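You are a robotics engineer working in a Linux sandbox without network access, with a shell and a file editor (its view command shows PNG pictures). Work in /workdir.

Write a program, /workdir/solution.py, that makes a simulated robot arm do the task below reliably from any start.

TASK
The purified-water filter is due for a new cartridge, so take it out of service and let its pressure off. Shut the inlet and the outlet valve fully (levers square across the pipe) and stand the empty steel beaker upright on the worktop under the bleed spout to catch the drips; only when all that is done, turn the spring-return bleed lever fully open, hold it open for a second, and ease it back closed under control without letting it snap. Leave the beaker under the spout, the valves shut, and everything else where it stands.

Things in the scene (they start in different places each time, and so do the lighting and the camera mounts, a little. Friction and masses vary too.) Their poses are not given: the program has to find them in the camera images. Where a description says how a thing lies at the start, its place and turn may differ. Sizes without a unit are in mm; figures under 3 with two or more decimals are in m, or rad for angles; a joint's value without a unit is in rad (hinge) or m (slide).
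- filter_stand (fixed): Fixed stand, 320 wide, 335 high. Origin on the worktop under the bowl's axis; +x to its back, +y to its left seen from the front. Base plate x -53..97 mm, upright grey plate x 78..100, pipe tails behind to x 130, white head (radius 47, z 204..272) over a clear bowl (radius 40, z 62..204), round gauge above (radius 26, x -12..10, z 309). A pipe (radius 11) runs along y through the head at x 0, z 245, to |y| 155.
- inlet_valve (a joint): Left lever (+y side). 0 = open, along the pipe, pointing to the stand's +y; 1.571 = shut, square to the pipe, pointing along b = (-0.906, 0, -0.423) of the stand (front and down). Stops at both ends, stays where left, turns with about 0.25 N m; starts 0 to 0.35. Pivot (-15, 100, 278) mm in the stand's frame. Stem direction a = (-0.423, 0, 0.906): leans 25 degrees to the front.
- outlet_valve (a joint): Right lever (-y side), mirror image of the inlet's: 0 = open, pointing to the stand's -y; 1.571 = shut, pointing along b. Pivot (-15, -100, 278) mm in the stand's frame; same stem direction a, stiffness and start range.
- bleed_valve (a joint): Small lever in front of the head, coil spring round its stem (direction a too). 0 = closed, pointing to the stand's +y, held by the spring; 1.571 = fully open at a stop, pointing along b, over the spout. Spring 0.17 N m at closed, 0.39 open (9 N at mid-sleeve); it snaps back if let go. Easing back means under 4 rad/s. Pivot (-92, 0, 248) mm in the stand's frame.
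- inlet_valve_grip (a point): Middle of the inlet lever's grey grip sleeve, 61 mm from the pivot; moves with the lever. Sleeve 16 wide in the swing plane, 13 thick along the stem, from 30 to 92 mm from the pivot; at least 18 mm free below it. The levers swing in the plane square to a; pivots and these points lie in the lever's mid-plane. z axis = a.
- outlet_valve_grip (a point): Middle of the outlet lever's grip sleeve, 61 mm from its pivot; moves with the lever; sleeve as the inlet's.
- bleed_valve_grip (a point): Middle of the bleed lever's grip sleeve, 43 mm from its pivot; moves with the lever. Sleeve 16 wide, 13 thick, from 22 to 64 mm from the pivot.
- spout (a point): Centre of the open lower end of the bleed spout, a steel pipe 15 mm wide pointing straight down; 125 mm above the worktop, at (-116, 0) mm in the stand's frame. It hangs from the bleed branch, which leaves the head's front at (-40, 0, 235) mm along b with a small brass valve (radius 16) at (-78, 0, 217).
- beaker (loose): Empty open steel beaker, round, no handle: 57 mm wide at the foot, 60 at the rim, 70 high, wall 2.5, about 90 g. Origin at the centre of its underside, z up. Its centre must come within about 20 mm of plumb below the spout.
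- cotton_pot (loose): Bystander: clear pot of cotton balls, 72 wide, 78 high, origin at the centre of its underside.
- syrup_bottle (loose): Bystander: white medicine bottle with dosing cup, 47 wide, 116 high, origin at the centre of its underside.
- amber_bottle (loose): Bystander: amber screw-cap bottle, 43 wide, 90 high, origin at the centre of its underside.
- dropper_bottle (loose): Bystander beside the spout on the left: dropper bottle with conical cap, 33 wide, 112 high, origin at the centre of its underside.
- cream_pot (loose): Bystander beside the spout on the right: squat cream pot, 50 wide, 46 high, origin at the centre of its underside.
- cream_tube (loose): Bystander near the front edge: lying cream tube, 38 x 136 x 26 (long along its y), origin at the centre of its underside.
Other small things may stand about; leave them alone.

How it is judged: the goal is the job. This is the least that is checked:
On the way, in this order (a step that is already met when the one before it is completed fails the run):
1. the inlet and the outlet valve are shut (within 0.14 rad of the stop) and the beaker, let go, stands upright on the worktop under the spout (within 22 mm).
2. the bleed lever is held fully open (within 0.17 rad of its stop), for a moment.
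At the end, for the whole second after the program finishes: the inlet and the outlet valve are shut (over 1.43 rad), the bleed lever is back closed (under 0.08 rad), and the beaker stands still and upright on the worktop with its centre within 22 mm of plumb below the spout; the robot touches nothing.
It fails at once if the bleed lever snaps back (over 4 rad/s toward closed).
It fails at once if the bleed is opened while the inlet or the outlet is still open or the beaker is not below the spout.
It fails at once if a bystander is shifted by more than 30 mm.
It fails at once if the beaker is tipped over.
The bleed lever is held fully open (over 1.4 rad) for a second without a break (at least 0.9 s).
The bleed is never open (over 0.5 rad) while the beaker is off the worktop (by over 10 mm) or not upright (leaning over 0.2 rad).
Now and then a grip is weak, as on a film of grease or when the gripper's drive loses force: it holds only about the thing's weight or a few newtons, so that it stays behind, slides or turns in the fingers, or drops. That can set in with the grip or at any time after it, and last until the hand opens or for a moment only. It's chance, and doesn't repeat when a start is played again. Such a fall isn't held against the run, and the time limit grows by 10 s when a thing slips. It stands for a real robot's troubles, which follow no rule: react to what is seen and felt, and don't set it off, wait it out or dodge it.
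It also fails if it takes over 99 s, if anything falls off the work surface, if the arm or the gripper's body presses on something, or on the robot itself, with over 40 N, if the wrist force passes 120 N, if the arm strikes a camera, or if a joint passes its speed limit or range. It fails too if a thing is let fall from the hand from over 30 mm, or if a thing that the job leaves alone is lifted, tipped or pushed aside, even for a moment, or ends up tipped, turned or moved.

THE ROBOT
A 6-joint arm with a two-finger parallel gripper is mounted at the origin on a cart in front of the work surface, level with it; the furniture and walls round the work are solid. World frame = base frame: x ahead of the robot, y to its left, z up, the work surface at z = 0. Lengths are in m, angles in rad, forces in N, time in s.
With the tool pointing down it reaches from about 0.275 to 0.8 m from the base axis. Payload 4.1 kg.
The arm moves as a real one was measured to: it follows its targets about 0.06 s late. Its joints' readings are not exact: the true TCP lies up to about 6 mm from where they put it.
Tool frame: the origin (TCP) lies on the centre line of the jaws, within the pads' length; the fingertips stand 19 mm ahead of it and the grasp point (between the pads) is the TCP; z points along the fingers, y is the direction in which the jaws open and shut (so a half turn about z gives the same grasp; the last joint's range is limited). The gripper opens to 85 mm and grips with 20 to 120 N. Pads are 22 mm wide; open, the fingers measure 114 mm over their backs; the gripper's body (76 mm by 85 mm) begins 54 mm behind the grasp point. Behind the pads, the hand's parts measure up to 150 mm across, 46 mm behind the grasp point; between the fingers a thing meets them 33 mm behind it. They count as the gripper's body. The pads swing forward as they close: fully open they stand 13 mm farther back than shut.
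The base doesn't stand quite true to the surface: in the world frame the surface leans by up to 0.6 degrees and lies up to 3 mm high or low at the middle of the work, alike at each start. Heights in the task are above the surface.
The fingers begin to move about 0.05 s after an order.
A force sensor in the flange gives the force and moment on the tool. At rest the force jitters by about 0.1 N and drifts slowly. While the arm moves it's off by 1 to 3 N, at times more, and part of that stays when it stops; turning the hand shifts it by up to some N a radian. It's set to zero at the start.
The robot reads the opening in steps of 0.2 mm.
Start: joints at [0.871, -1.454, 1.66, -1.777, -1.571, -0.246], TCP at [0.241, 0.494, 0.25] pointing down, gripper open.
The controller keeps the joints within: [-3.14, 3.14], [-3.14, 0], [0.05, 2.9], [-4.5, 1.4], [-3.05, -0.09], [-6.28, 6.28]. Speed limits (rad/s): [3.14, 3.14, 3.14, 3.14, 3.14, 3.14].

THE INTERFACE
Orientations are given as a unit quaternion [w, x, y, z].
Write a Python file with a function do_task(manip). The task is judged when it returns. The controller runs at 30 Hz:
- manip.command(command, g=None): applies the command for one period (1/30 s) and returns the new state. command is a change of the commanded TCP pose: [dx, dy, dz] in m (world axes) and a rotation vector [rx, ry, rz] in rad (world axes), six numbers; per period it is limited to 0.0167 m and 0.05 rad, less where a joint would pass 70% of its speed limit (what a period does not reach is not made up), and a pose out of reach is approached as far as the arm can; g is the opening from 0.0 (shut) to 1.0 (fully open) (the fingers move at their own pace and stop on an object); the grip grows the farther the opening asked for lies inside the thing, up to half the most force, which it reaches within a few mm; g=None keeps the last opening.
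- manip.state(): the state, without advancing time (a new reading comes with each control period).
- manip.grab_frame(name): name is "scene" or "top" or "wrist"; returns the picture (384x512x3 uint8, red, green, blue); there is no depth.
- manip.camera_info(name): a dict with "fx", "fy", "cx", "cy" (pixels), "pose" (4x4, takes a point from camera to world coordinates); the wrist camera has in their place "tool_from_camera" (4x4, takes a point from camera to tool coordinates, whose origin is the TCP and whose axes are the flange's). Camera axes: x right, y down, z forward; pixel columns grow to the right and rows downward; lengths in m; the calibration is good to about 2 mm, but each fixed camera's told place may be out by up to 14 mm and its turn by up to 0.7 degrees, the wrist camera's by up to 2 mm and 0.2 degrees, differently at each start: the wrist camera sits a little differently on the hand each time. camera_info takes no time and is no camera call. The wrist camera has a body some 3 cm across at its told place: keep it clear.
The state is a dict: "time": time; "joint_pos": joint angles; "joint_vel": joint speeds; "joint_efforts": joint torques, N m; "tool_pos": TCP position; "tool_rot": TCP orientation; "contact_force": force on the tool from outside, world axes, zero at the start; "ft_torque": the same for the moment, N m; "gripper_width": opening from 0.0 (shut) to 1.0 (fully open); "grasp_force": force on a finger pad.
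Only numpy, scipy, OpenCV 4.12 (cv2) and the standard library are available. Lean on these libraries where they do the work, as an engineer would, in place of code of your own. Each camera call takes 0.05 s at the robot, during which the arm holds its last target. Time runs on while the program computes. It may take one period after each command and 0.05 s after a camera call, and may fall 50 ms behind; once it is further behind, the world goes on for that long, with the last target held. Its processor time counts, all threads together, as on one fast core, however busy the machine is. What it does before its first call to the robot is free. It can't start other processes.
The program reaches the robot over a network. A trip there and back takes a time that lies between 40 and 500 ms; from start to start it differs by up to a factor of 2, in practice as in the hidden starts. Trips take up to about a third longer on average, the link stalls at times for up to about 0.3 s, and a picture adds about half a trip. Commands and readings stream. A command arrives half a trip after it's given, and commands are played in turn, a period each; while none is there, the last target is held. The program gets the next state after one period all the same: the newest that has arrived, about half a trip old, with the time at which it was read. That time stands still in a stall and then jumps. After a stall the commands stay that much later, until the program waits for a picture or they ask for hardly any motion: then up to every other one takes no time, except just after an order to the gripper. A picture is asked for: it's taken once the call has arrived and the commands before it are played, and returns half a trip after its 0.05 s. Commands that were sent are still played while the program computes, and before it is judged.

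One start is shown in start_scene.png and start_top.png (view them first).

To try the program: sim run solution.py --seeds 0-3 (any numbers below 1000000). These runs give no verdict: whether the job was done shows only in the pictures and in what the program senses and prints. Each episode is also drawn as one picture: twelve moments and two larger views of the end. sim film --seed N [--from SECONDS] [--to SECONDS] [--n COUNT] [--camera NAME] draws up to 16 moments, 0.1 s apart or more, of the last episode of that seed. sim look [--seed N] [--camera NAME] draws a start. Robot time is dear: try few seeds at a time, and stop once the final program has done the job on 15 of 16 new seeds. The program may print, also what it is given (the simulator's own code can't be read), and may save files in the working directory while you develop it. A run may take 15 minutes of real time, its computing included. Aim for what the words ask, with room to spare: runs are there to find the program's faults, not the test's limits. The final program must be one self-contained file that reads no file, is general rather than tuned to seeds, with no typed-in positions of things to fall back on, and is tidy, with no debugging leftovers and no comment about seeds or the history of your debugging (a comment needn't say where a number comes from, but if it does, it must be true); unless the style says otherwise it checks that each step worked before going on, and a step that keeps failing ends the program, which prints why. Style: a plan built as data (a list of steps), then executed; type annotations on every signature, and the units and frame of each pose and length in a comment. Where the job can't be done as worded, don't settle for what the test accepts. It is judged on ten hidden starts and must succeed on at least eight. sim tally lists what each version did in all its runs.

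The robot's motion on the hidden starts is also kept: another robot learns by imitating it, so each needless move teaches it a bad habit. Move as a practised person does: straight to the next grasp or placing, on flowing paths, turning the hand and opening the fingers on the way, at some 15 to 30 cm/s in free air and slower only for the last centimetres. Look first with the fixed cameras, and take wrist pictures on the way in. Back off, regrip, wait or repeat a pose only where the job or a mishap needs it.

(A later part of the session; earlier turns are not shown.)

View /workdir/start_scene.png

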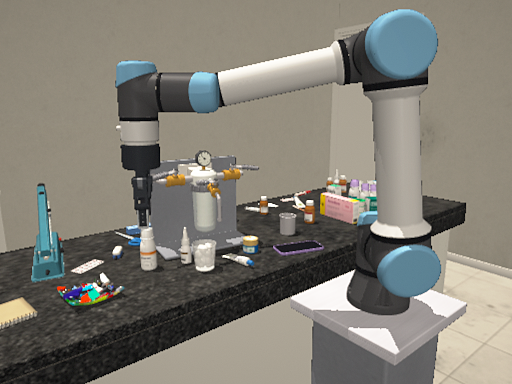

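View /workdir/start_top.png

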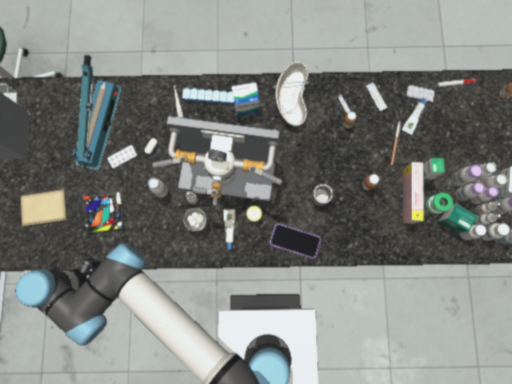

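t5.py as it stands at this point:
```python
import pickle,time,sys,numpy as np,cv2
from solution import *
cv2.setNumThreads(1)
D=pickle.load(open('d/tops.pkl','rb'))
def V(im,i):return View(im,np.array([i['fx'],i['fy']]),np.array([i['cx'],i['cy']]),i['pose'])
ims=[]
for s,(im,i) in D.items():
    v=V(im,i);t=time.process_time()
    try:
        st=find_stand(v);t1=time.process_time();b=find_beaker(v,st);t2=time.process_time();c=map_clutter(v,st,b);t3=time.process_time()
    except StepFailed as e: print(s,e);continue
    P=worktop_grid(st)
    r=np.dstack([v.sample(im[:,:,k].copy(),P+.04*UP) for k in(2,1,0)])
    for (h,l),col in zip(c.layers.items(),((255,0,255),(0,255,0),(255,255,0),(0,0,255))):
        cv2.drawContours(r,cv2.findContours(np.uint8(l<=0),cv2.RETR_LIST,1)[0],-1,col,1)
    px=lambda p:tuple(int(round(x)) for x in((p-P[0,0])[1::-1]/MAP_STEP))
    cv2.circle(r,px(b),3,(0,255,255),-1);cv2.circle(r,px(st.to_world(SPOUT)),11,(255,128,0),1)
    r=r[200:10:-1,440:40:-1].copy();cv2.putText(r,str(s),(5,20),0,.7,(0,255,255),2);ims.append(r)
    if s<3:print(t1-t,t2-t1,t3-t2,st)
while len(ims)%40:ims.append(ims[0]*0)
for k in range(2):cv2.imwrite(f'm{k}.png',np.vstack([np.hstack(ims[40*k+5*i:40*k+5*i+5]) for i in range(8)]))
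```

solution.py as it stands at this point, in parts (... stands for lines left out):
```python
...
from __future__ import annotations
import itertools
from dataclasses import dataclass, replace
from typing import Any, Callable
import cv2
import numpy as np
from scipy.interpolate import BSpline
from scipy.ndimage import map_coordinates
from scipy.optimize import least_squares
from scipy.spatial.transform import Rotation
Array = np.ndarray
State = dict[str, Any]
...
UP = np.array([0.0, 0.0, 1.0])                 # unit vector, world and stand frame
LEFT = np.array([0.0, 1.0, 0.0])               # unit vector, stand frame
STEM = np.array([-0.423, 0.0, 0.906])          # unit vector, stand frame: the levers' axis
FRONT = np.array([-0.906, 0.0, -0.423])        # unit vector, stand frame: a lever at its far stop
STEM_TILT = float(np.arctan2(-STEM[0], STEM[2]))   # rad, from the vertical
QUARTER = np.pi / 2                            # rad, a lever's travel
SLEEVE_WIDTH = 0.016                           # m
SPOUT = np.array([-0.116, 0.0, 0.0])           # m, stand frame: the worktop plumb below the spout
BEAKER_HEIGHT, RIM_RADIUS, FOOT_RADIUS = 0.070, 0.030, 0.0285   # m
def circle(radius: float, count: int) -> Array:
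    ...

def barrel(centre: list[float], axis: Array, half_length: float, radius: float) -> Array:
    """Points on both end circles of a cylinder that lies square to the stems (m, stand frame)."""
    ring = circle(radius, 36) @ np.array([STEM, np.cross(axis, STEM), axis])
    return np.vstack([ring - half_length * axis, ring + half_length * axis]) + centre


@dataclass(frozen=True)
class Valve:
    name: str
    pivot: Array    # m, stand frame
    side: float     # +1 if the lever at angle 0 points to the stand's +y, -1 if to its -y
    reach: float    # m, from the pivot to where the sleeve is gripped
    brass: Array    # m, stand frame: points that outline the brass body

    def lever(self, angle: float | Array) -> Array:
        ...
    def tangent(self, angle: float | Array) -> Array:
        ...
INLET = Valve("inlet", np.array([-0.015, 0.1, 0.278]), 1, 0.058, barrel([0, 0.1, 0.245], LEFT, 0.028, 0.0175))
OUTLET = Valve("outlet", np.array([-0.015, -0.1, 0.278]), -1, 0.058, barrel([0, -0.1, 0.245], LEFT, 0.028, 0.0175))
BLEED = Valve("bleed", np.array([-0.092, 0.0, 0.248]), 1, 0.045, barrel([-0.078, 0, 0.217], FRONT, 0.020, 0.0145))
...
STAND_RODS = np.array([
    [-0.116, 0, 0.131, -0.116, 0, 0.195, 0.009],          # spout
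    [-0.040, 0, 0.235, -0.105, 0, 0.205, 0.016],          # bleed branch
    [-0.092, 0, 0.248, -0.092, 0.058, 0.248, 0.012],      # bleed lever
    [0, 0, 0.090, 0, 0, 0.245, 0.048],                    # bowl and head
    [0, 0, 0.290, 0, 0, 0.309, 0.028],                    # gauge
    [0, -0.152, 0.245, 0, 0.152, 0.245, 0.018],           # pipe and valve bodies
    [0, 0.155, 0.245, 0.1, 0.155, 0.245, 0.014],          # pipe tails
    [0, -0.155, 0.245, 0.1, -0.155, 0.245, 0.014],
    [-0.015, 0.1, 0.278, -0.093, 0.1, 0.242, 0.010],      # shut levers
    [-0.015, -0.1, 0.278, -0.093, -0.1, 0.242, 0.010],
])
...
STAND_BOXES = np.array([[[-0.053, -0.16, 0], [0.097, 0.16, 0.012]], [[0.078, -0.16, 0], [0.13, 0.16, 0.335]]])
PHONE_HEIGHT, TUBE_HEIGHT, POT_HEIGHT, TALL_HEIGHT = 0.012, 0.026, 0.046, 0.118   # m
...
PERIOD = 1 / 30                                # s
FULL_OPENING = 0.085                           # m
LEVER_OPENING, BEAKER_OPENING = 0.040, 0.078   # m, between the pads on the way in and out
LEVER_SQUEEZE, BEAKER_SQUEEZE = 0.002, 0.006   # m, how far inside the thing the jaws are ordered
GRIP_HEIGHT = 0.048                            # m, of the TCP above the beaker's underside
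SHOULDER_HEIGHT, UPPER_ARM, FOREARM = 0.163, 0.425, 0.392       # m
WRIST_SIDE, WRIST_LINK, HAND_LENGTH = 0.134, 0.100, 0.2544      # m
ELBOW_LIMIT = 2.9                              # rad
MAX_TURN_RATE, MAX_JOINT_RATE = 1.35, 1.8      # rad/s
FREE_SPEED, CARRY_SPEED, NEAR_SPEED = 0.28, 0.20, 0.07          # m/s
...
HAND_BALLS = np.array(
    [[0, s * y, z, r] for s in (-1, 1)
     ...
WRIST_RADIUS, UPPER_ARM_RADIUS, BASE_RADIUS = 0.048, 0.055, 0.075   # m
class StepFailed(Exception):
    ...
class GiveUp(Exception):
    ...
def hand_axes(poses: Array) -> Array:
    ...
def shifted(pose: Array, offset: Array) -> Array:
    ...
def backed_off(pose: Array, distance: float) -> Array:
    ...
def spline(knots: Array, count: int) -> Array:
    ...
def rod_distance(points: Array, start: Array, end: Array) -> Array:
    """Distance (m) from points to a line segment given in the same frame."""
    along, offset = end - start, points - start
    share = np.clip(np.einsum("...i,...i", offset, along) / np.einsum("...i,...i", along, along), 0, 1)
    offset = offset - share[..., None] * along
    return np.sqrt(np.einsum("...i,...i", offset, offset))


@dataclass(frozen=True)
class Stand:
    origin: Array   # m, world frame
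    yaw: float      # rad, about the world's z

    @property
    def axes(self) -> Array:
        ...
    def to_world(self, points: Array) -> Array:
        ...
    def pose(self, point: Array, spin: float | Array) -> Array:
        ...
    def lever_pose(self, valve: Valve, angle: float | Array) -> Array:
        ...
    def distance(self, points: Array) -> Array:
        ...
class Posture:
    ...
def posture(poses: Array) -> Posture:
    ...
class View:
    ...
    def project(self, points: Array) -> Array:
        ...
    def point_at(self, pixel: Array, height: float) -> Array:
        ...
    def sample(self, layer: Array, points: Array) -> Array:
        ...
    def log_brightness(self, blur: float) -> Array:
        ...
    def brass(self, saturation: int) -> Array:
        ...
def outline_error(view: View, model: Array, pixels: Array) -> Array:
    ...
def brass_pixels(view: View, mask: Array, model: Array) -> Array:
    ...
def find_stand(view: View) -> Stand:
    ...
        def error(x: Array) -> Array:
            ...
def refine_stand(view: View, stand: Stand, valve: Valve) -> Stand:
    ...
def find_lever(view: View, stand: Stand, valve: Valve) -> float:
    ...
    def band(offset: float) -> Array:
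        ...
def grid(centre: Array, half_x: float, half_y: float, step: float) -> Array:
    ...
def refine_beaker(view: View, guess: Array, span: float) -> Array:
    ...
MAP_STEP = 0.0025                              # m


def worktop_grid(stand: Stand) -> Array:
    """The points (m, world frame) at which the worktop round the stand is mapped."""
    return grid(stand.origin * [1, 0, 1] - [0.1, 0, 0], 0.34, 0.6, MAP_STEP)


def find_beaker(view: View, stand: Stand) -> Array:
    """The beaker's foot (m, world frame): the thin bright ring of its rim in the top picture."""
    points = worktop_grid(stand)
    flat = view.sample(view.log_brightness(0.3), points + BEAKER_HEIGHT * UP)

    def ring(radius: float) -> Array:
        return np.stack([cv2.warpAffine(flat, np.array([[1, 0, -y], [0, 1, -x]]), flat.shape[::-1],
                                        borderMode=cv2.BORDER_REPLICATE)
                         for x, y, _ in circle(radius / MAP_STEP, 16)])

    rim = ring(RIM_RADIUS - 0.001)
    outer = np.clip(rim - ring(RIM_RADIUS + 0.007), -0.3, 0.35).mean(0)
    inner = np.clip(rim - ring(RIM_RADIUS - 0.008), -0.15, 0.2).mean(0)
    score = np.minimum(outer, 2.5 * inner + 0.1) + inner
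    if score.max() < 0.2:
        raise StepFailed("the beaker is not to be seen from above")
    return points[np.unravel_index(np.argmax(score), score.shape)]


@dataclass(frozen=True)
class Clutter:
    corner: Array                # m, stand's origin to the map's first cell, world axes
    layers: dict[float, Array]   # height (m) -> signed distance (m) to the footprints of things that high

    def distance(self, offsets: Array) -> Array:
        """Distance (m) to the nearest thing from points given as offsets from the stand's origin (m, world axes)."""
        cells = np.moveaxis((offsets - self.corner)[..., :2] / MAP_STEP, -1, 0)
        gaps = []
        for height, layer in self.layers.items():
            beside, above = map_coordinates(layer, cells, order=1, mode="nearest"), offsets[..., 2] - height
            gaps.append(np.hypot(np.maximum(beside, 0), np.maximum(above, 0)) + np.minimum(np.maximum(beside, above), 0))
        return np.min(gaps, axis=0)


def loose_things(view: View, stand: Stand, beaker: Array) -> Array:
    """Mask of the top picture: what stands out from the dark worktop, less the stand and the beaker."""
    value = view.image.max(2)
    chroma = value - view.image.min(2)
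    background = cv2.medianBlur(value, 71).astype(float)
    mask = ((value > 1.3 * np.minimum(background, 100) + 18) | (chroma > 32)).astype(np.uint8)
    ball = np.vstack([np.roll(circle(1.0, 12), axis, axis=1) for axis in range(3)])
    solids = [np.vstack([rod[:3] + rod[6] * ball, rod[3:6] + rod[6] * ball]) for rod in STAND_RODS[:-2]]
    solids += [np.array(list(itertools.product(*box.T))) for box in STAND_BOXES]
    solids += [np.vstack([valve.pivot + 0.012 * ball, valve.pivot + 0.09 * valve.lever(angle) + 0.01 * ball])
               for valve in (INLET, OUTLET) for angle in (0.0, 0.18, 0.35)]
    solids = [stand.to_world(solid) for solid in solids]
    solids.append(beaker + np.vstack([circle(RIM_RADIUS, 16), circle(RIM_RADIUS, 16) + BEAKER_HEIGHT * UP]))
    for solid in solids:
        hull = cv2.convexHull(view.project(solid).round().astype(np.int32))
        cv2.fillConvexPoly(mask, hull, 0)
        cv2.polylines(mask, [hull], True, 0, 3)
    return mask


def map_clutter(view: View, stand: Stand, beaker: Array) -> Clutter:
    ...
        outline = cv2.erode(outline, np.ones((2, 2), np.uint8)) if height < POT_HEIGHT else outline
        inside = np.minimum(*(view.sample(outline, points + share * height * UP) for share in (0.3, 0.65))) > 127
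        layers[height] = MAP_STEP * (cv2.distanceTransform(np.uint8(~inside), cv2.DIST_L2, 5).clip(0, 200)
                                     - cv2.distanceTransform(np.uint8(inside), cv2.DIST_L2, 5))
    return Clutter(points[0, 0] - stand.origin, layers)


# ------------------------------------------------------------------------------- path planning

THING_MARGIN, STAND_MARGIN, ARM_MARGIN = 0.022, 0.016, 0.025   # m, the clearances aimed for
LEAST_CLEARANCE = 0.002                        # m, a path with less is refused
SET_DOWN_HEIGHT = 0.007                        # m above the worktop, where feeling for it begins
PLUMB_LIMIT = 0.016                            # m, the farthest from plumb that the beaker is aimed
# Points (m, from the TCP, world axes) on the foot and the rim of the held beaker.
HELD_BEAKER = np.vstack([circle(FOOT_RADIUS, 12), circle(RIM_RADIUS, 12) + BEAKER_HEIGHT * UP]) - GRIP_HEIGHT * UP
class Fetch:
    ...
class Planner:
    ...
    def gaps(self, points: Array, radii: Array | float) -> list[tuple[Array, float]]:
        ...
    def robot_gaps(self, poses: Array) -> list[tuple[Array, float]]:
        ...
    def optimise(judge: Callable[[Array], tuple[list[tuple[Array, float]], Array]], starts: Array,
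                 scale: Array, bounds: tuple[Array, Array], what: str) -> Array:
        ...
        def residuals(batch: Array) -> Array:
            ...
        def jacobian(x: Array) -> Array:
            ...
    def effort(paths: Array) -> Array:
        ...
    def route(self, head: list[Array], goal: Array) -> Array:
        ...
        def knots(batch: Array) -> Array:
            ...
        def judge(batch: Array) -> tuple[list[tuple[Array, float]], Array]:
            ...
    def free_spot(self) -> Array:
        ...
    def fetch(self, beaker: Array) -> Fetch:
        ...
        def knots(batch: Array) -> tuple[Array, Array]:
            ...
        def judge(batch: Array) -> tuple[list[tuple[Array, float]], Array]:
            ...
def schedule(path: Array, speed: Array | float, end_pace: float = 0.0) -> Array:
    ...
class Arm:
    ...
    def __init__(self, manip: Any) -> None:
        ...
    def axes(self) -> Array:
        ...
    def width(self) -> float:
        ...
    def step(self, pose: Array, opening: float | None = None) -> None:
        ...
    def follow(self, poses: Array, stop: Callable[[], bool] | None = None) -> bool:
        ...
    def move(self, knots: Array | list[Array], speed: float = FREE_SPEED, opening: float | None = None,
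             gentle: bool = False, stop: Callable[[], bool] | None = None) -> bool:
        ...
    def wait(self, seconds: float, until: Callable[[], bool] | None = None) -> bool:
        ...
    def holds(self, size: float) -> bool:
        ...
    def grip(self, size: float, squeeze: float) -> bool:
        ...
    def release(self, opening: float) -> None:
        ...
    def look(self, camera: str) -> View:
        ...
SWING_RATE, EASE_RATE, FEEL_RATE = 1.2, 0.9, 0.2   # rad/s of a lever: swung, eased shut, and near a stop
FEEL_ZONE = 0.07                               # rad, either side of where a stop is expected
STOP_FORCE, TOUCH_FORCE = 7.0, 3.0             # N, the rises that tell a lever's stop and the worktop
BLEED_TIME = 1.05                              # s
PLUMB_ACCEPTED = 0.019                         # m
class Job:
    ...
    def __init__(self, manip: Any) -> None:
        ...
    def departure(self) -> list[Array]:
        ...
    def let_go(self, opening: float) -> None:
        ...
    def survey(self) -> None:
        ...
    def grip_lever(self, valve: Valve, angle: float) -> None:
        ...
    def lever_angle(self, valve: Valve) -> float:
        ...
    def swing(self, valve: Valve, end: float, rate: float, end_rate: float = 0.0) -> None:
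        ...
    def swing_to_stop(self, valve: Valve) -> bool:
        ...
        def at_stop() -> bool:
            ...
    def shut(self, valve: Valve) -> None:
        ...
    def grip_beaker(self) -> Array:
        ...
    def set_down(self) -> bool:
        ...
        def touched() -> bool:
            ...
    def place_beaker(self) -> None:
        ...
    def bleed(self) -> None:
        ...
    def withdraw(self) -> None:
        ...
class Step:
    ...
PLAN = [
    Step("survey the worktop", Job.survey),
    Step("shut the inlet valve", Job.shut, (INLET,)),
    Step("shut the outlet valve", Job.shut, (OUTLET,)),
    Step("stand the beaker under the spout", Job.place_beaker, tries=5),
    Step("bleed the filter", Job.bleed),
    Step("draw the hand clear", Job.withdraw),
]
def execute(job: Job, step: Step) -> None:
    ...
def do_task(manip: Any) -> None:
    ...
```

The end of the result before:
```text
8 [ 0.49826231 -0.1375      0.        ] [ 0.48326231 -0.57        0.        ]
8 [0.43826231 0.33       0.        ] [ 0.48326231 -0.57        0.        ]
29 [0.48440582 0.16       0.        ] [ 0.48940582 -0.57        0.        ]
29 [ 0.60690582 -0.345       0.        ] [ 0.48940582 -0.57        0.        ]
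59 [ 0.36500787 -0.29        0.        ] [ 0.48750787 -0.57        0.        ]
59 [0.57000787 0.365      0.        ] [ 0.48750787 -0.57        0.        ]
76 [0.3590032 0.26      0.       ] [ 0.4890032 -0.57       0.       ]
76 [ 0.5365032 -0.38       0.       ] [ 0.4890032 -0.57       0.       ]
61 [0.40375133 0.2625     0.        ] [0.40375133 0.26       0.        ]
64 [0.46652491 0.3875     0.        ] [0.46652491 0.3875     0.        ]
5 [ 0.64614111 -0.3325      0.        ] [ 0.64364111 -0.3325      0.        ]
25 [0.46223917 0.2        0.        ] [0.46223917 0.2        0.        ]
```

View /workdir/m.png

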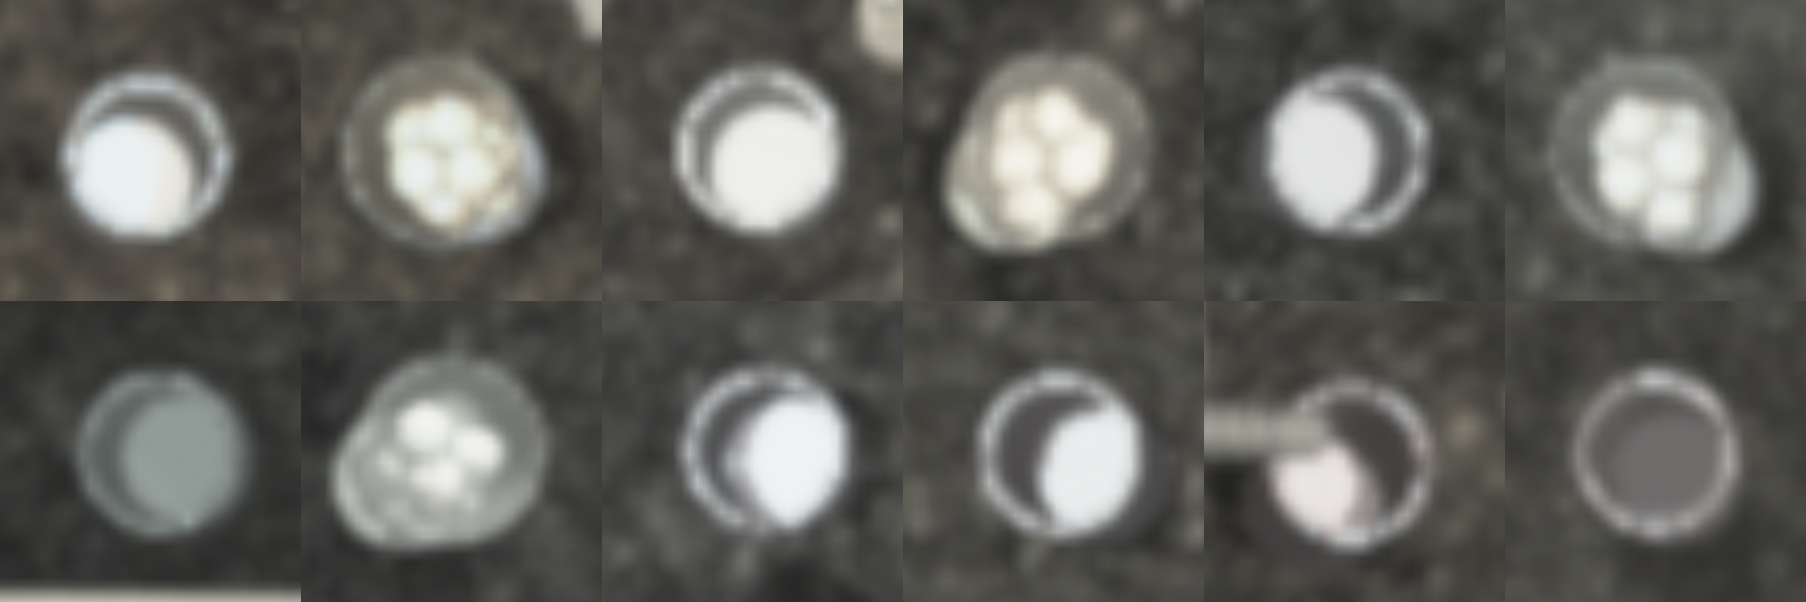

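```bash
cd /workdir; python - <<'E'
s=open('solution.py').read()
a=s.index('def find_beaker');b=s.index('@dataclass(frozen=True)\nclass Clutter')
s=s[:a]+'''def find_beaker(view: View, stand: Stand) -> Array:
    """The beaker's foot (m, world frame), from the top picture.

    Its rim is a ring that is brighter than the dark worktop all round, and than the inner wall on one side.
    """
    points = worktop_grid(stand)
    flat = view.sample(view.log_brightness(0.3), points + BEAKER_HEIGHT * UP)

    def ring(radius: float) -> Array:
        return np.stack([cv2.warpAffine(flat, np.array([[1, 0, -y], [0, 1, -x]]), flat.shape[::-1],
                                        borderMode=cv2.BORDER_REPLICATE)
                         for x, y, _ in circle(radius / MAP_STEP, 16)], axis=-1)

    rim, around = ring(RIM_RADIUS - 0.0005), ring(RIM_RADIUS + 0.0065)
    outer = np.clip(rim - around, -0.3, 0.45).mean(-1)
    inner = np.sort(np.minimum(rim - ring(RIM_RADIUS - 0.007), 0.15), axis=-1)[..., -5:].mean(-1)
    score = outer + inner - np.maximum(around.mean(-1) - np.median(flat) - 0.2, 0)
    if score.max() < 0.3:
        raise StepFailed("the beaker is not to be seen from above")
    return points[np.unravel_index(np.argmax(score), score.shape)]


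'''+s[b:]
a=s.index('def loose_things');b=s.index('# ------------------------------------------------------------------------------- path planning')
s=s[:a]+'''def known_things(view: View, stand: Stand, beaker: Array) -> Array:
    """Mask of the top picture: the stand, the beaker at `beaker` (m, world frame), and the floor in front."""
    ball = np.vstack([np.roll(circle(1.0, 12), axis, axis=1) for axis in range(3)])
    solids = [np.vstack([rod[:3] + rod[6] * ball, rod[3:6] + rod[6] * ball]) for rod in STAND_RODS[:-2]]
    solids += [np.array(list(itertools.product(*(box + [[-0.006], [0.006]]).T))) for box in STAND_BOXES]
    solids += [np.vstack([valve.pivot + 0.01 * ball, valve.pivot + 0.085 * valve.lever(angle) + 0.008 * ball])
               for valve in (INLET, OUTLET) for angle in (0.0, 0.18, 0.35)]
    solids = [stand.to_world(solid) for solid in solids]
    solids.append(beaker + np.vstack([circle(RIM_RADIUS, 16), circle(RIM_RADIUS, 16) + BEAKER_HEIGHT * UP]))
    points = worktop_grid(stand)
    rows = np.median(view.sample(view.log_brightness(1.0), points), axis=1)
    edge = points[np.argmin(np.diff(rows[:len(rows) // 2])), 0, 0] + 0.012   # m, world x of the worktop's front
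    solids.append(np.array([[edge, -1, 0], [edge, 1, 0], [0, 1, 0], [0, -1, 0]]))
    mask = np.zeros(view.image.shape[:2], np.uint8)
    for solid in solids:
        cv2.fillConvexPoly(mask, cv2.convexHull(view.project(solid).round().astype(np.int32)), 1)
    return cv2.dilate(mask, np.ones((3, 3), np.uint8)) > 0


def outline_things(view: View, stand: Stand, beaker: Array) -> dict[float, Array]:
    """Masks of the top picture, by height (m), of the other things. What is not recognised counts as tall."""
    known = known_things(view, stand, beaker)
    value = view.image.max(2)
    red, green, blue = np.moveaxis(cv2.GaussianBlur(view.image.astype(np.float32), (0, 0), 0.7), -1, 0)
    level = np.median(view.sample(value, worktop_grid(stand)))
    worktop = cv2.medianBlur(np.where(known | (value > 1.6 * level), np.uint8(level), value), 41).astype(float)
    pixel_size = view.pose[2, 3] / view.focal[0]   # m on the worktop
    outlines = {height: np.zeros_like(value) for height in (PHONE_HEIGHT, TUBE_HEIGHT, POT_HEIGHT, TALL_HEIGHT)}

    def blobs(mask: Array) -> list[Array]:
        return [c for c in cv2.findContours(np.uint8(mask), cv2.RETR_EXTERNAL, cv2.CHAIN_APPROX_SIMPLE)[0]
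                if cv2.contourArea(c) > 15]

    def sides(contour: Array) -> Array:
        return np.sort(cv2.minAreaRect(contour)[1]) * pixel_size

    # A phone's screen is as dark as the worktop; only its purple case shows.
    balance = [np.median(green / (channel + 1)) for channel in (red, blue)]
    purple = (np.minimum(red * balance[0], blue * balance[1]) - green > 0.06 * worktop) & ~known
    for contour in blobs(cv2.morphologyEx(np.uint8(purple), cv2.MORPH_CLOSE, np.ones((5, 5), np.uint8))):
        hull = cv2.fillConvexPoly(np.zeros_like(value), cv2.convexHull(contour), 255)
        if sides(contour)[1] > 0.1 and np.median(value[hull > 0]) < 1.2 * level:
            outlines[PHONE_HEIGHT] |= hull
    known |= cv2.dilate(outlines[PHONE_HEIGHT], np.ones((3, 3), np.uint8)) > 0

    hsv = cv2.cvtColor(view.image, cv2.COLOR_RGB2HSV)
    printed = cv2.inRange(hsv, (30, 70, 50), (118, 255, 255)) > 0   # the tube's green leaf and blue cap
    yellow = cv2.inRange(hsv, (15, 45, 110), (40, 255, 255)) > 0    # the cream pot's lid
    bright = (value > 1.3 * worktop + 18) & ~known
    faint = ((value > 1.2 * worktop + 8) | (hsv[..., 1] > 110)) & ~known
    for contour in blobs(bright):
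        blob = cv2.drawContours(np.zeros_like(value), [contour], 0, 255, cv2.FILLED)
        width, length = sides(contour)
        if 0.10 < length < 0.16 and width < 0.05 and printed[blob > 0].sum() > 5:
            outlines[TUBE_HEIGHT] |= blob & np.uint8(255 * (value > (np.median(value[blob > 0]) + worktop) / 2.4))
        elif width > 0.046 and length < 0.068 and yellow[blob > 0].mean() > 0.2:
            outlines[POT_HEIGHT] |= blob
        else:   # clear walls and shaded sides show only faintly, round the bright part
            halo = cv2.dilate(blob, cv2.getStructuringElement(cv2.MORPH_ELLIPSE, (11, 11))) & faint
            for part in blobs(cv2.morphologyEx(halo, cv2.MORPH_OPEN, np.ones((2, 2), np.uint8), anchor=(0, 0)) | blob):
                cv2.drawContours(outlines[TALL_HEIGHT], [cv2.convexHull(part) if length < 0.1 else part], 0, 255, cv2.FILLED)
            centre = np.round(cv2.minAreaRect(contour)[0]).astype(int)
            cv2.circle(outlines[TALL_HEIGHT], centre, round(0.017 / pixel_size), 255, cv2.FILLED)
    return outlines


def map_clutter(view: View, stand: Stand, beaker: Array) -> Clutter:
    """Footprints and heights of the things to keep clear of, from the top picture."""
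    points = worktop_grid(stand)
    layers = {}
    for height, outline in outline_things(view, stand, beaker).items():
        # An upright thing's footprint lies within its outline at every level.
        inside = np.minimum(*(view.sample(outline, points + share * height * UP) for share in (0.3, 0.65))) > 127
        outward, inward = (cv2.distanceTransform(np.uint8(part), cv2.DIST_L2, 5) for part in (~inside, inside))
        layers[height] = MAP_STEP * np.where(inside, 0.5 - inward, np.minimum(outward, 200) - 0.5)
    return Clutter(points[0, 0] - stand.origin, layers)


'''+s[b:]
s=s.replace("halo = cv2.dilate(blob, cv2.getStructuringElement(cv2.MORPH_ELLIPSE, (11, 11))) & faint","halo = cv2.dilate(blob, cv2.getStructuringElement(cv2.MORPH_ELLIPSE, (11, 11))) & faint")
s=s.replace("cv2.morphologyEx(halo, cv2.MORPH_OPEN, np.ones((2, 2), np.uint8), anchor=(0, 0)) | blob","cv2.medianBlur(halo, 3) | blob")
s=s.replace("0.34, 0.6, MAP_STEP","0.34, 0.55, MAP_STEP")
open('solution.py','w').write(s)
t=open('t5.py').read()
t=t.replace("from solution import *","""src=open('solution.py').read().replace("    if score.max() < 0.3:","    k=np.unravel_index(np.argmax(score), score.shape);z=score.copy();z[max(k[0]-14,0):k[0]+14,max(k[1]-14,0):k[1]+14]=0;SC.append((score.max(),z.max()))\\n    if score.max() < 0.3:")
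SC=[];exec(src)""").replace("r[200:10:-1,440:40:-1]","r[220:30:-1,420:20:-1]")+"\nSC=np.array(SC);print(np.sort(SC[:,0])[:8],np.sort(SC[:,1])[-8:],np.sort(SC[:,0]-SC[:,1])[:8],np.argsort(SC[:,0]-SC[:,1])[:8])\n"
open('t5.py','w').write(t)
E
OMP_NUM_THREADS=1 python t5.py
```

View /workdir/m0.png

View /workdir/m1.png

```text
0.03738627900000013 0.6449223899999998 0.26969809899999997 Stand(origin=array([ 0.62644349, -0.05788536,  0.        ]), yaw=np.float64(0.11602919834299089))
0.03091695799999994 0.10494629600000027 0.12897646699999976 Stand(origin=array([0.6559384 , 0.00077832, 0.        ]), yaw=np.float64(-0.350631827502945))
0.019311070999999735 0.102954392 0.1351529039999999 Stand(origin=array([0.6709074 , 0.03698493, 0.        ]), yaw=np.float64(-0.10883262020395287))
[0.5447108  0.5451118  0.5465112  0.5488981  0.5519407  0.5540252
 0.55886626 0.5590025 ] [0.39624274 0.4106725  0.41096994 0.41171622 0.41220325 0.41490254
 0.42294773 0.43200764] [0.14396372 0.16424969 0.16441786 0.16577435 0.17228284 0.17440352
 0.17514378 0.17965722] [65 28 19 74 14 67 31 48]
```

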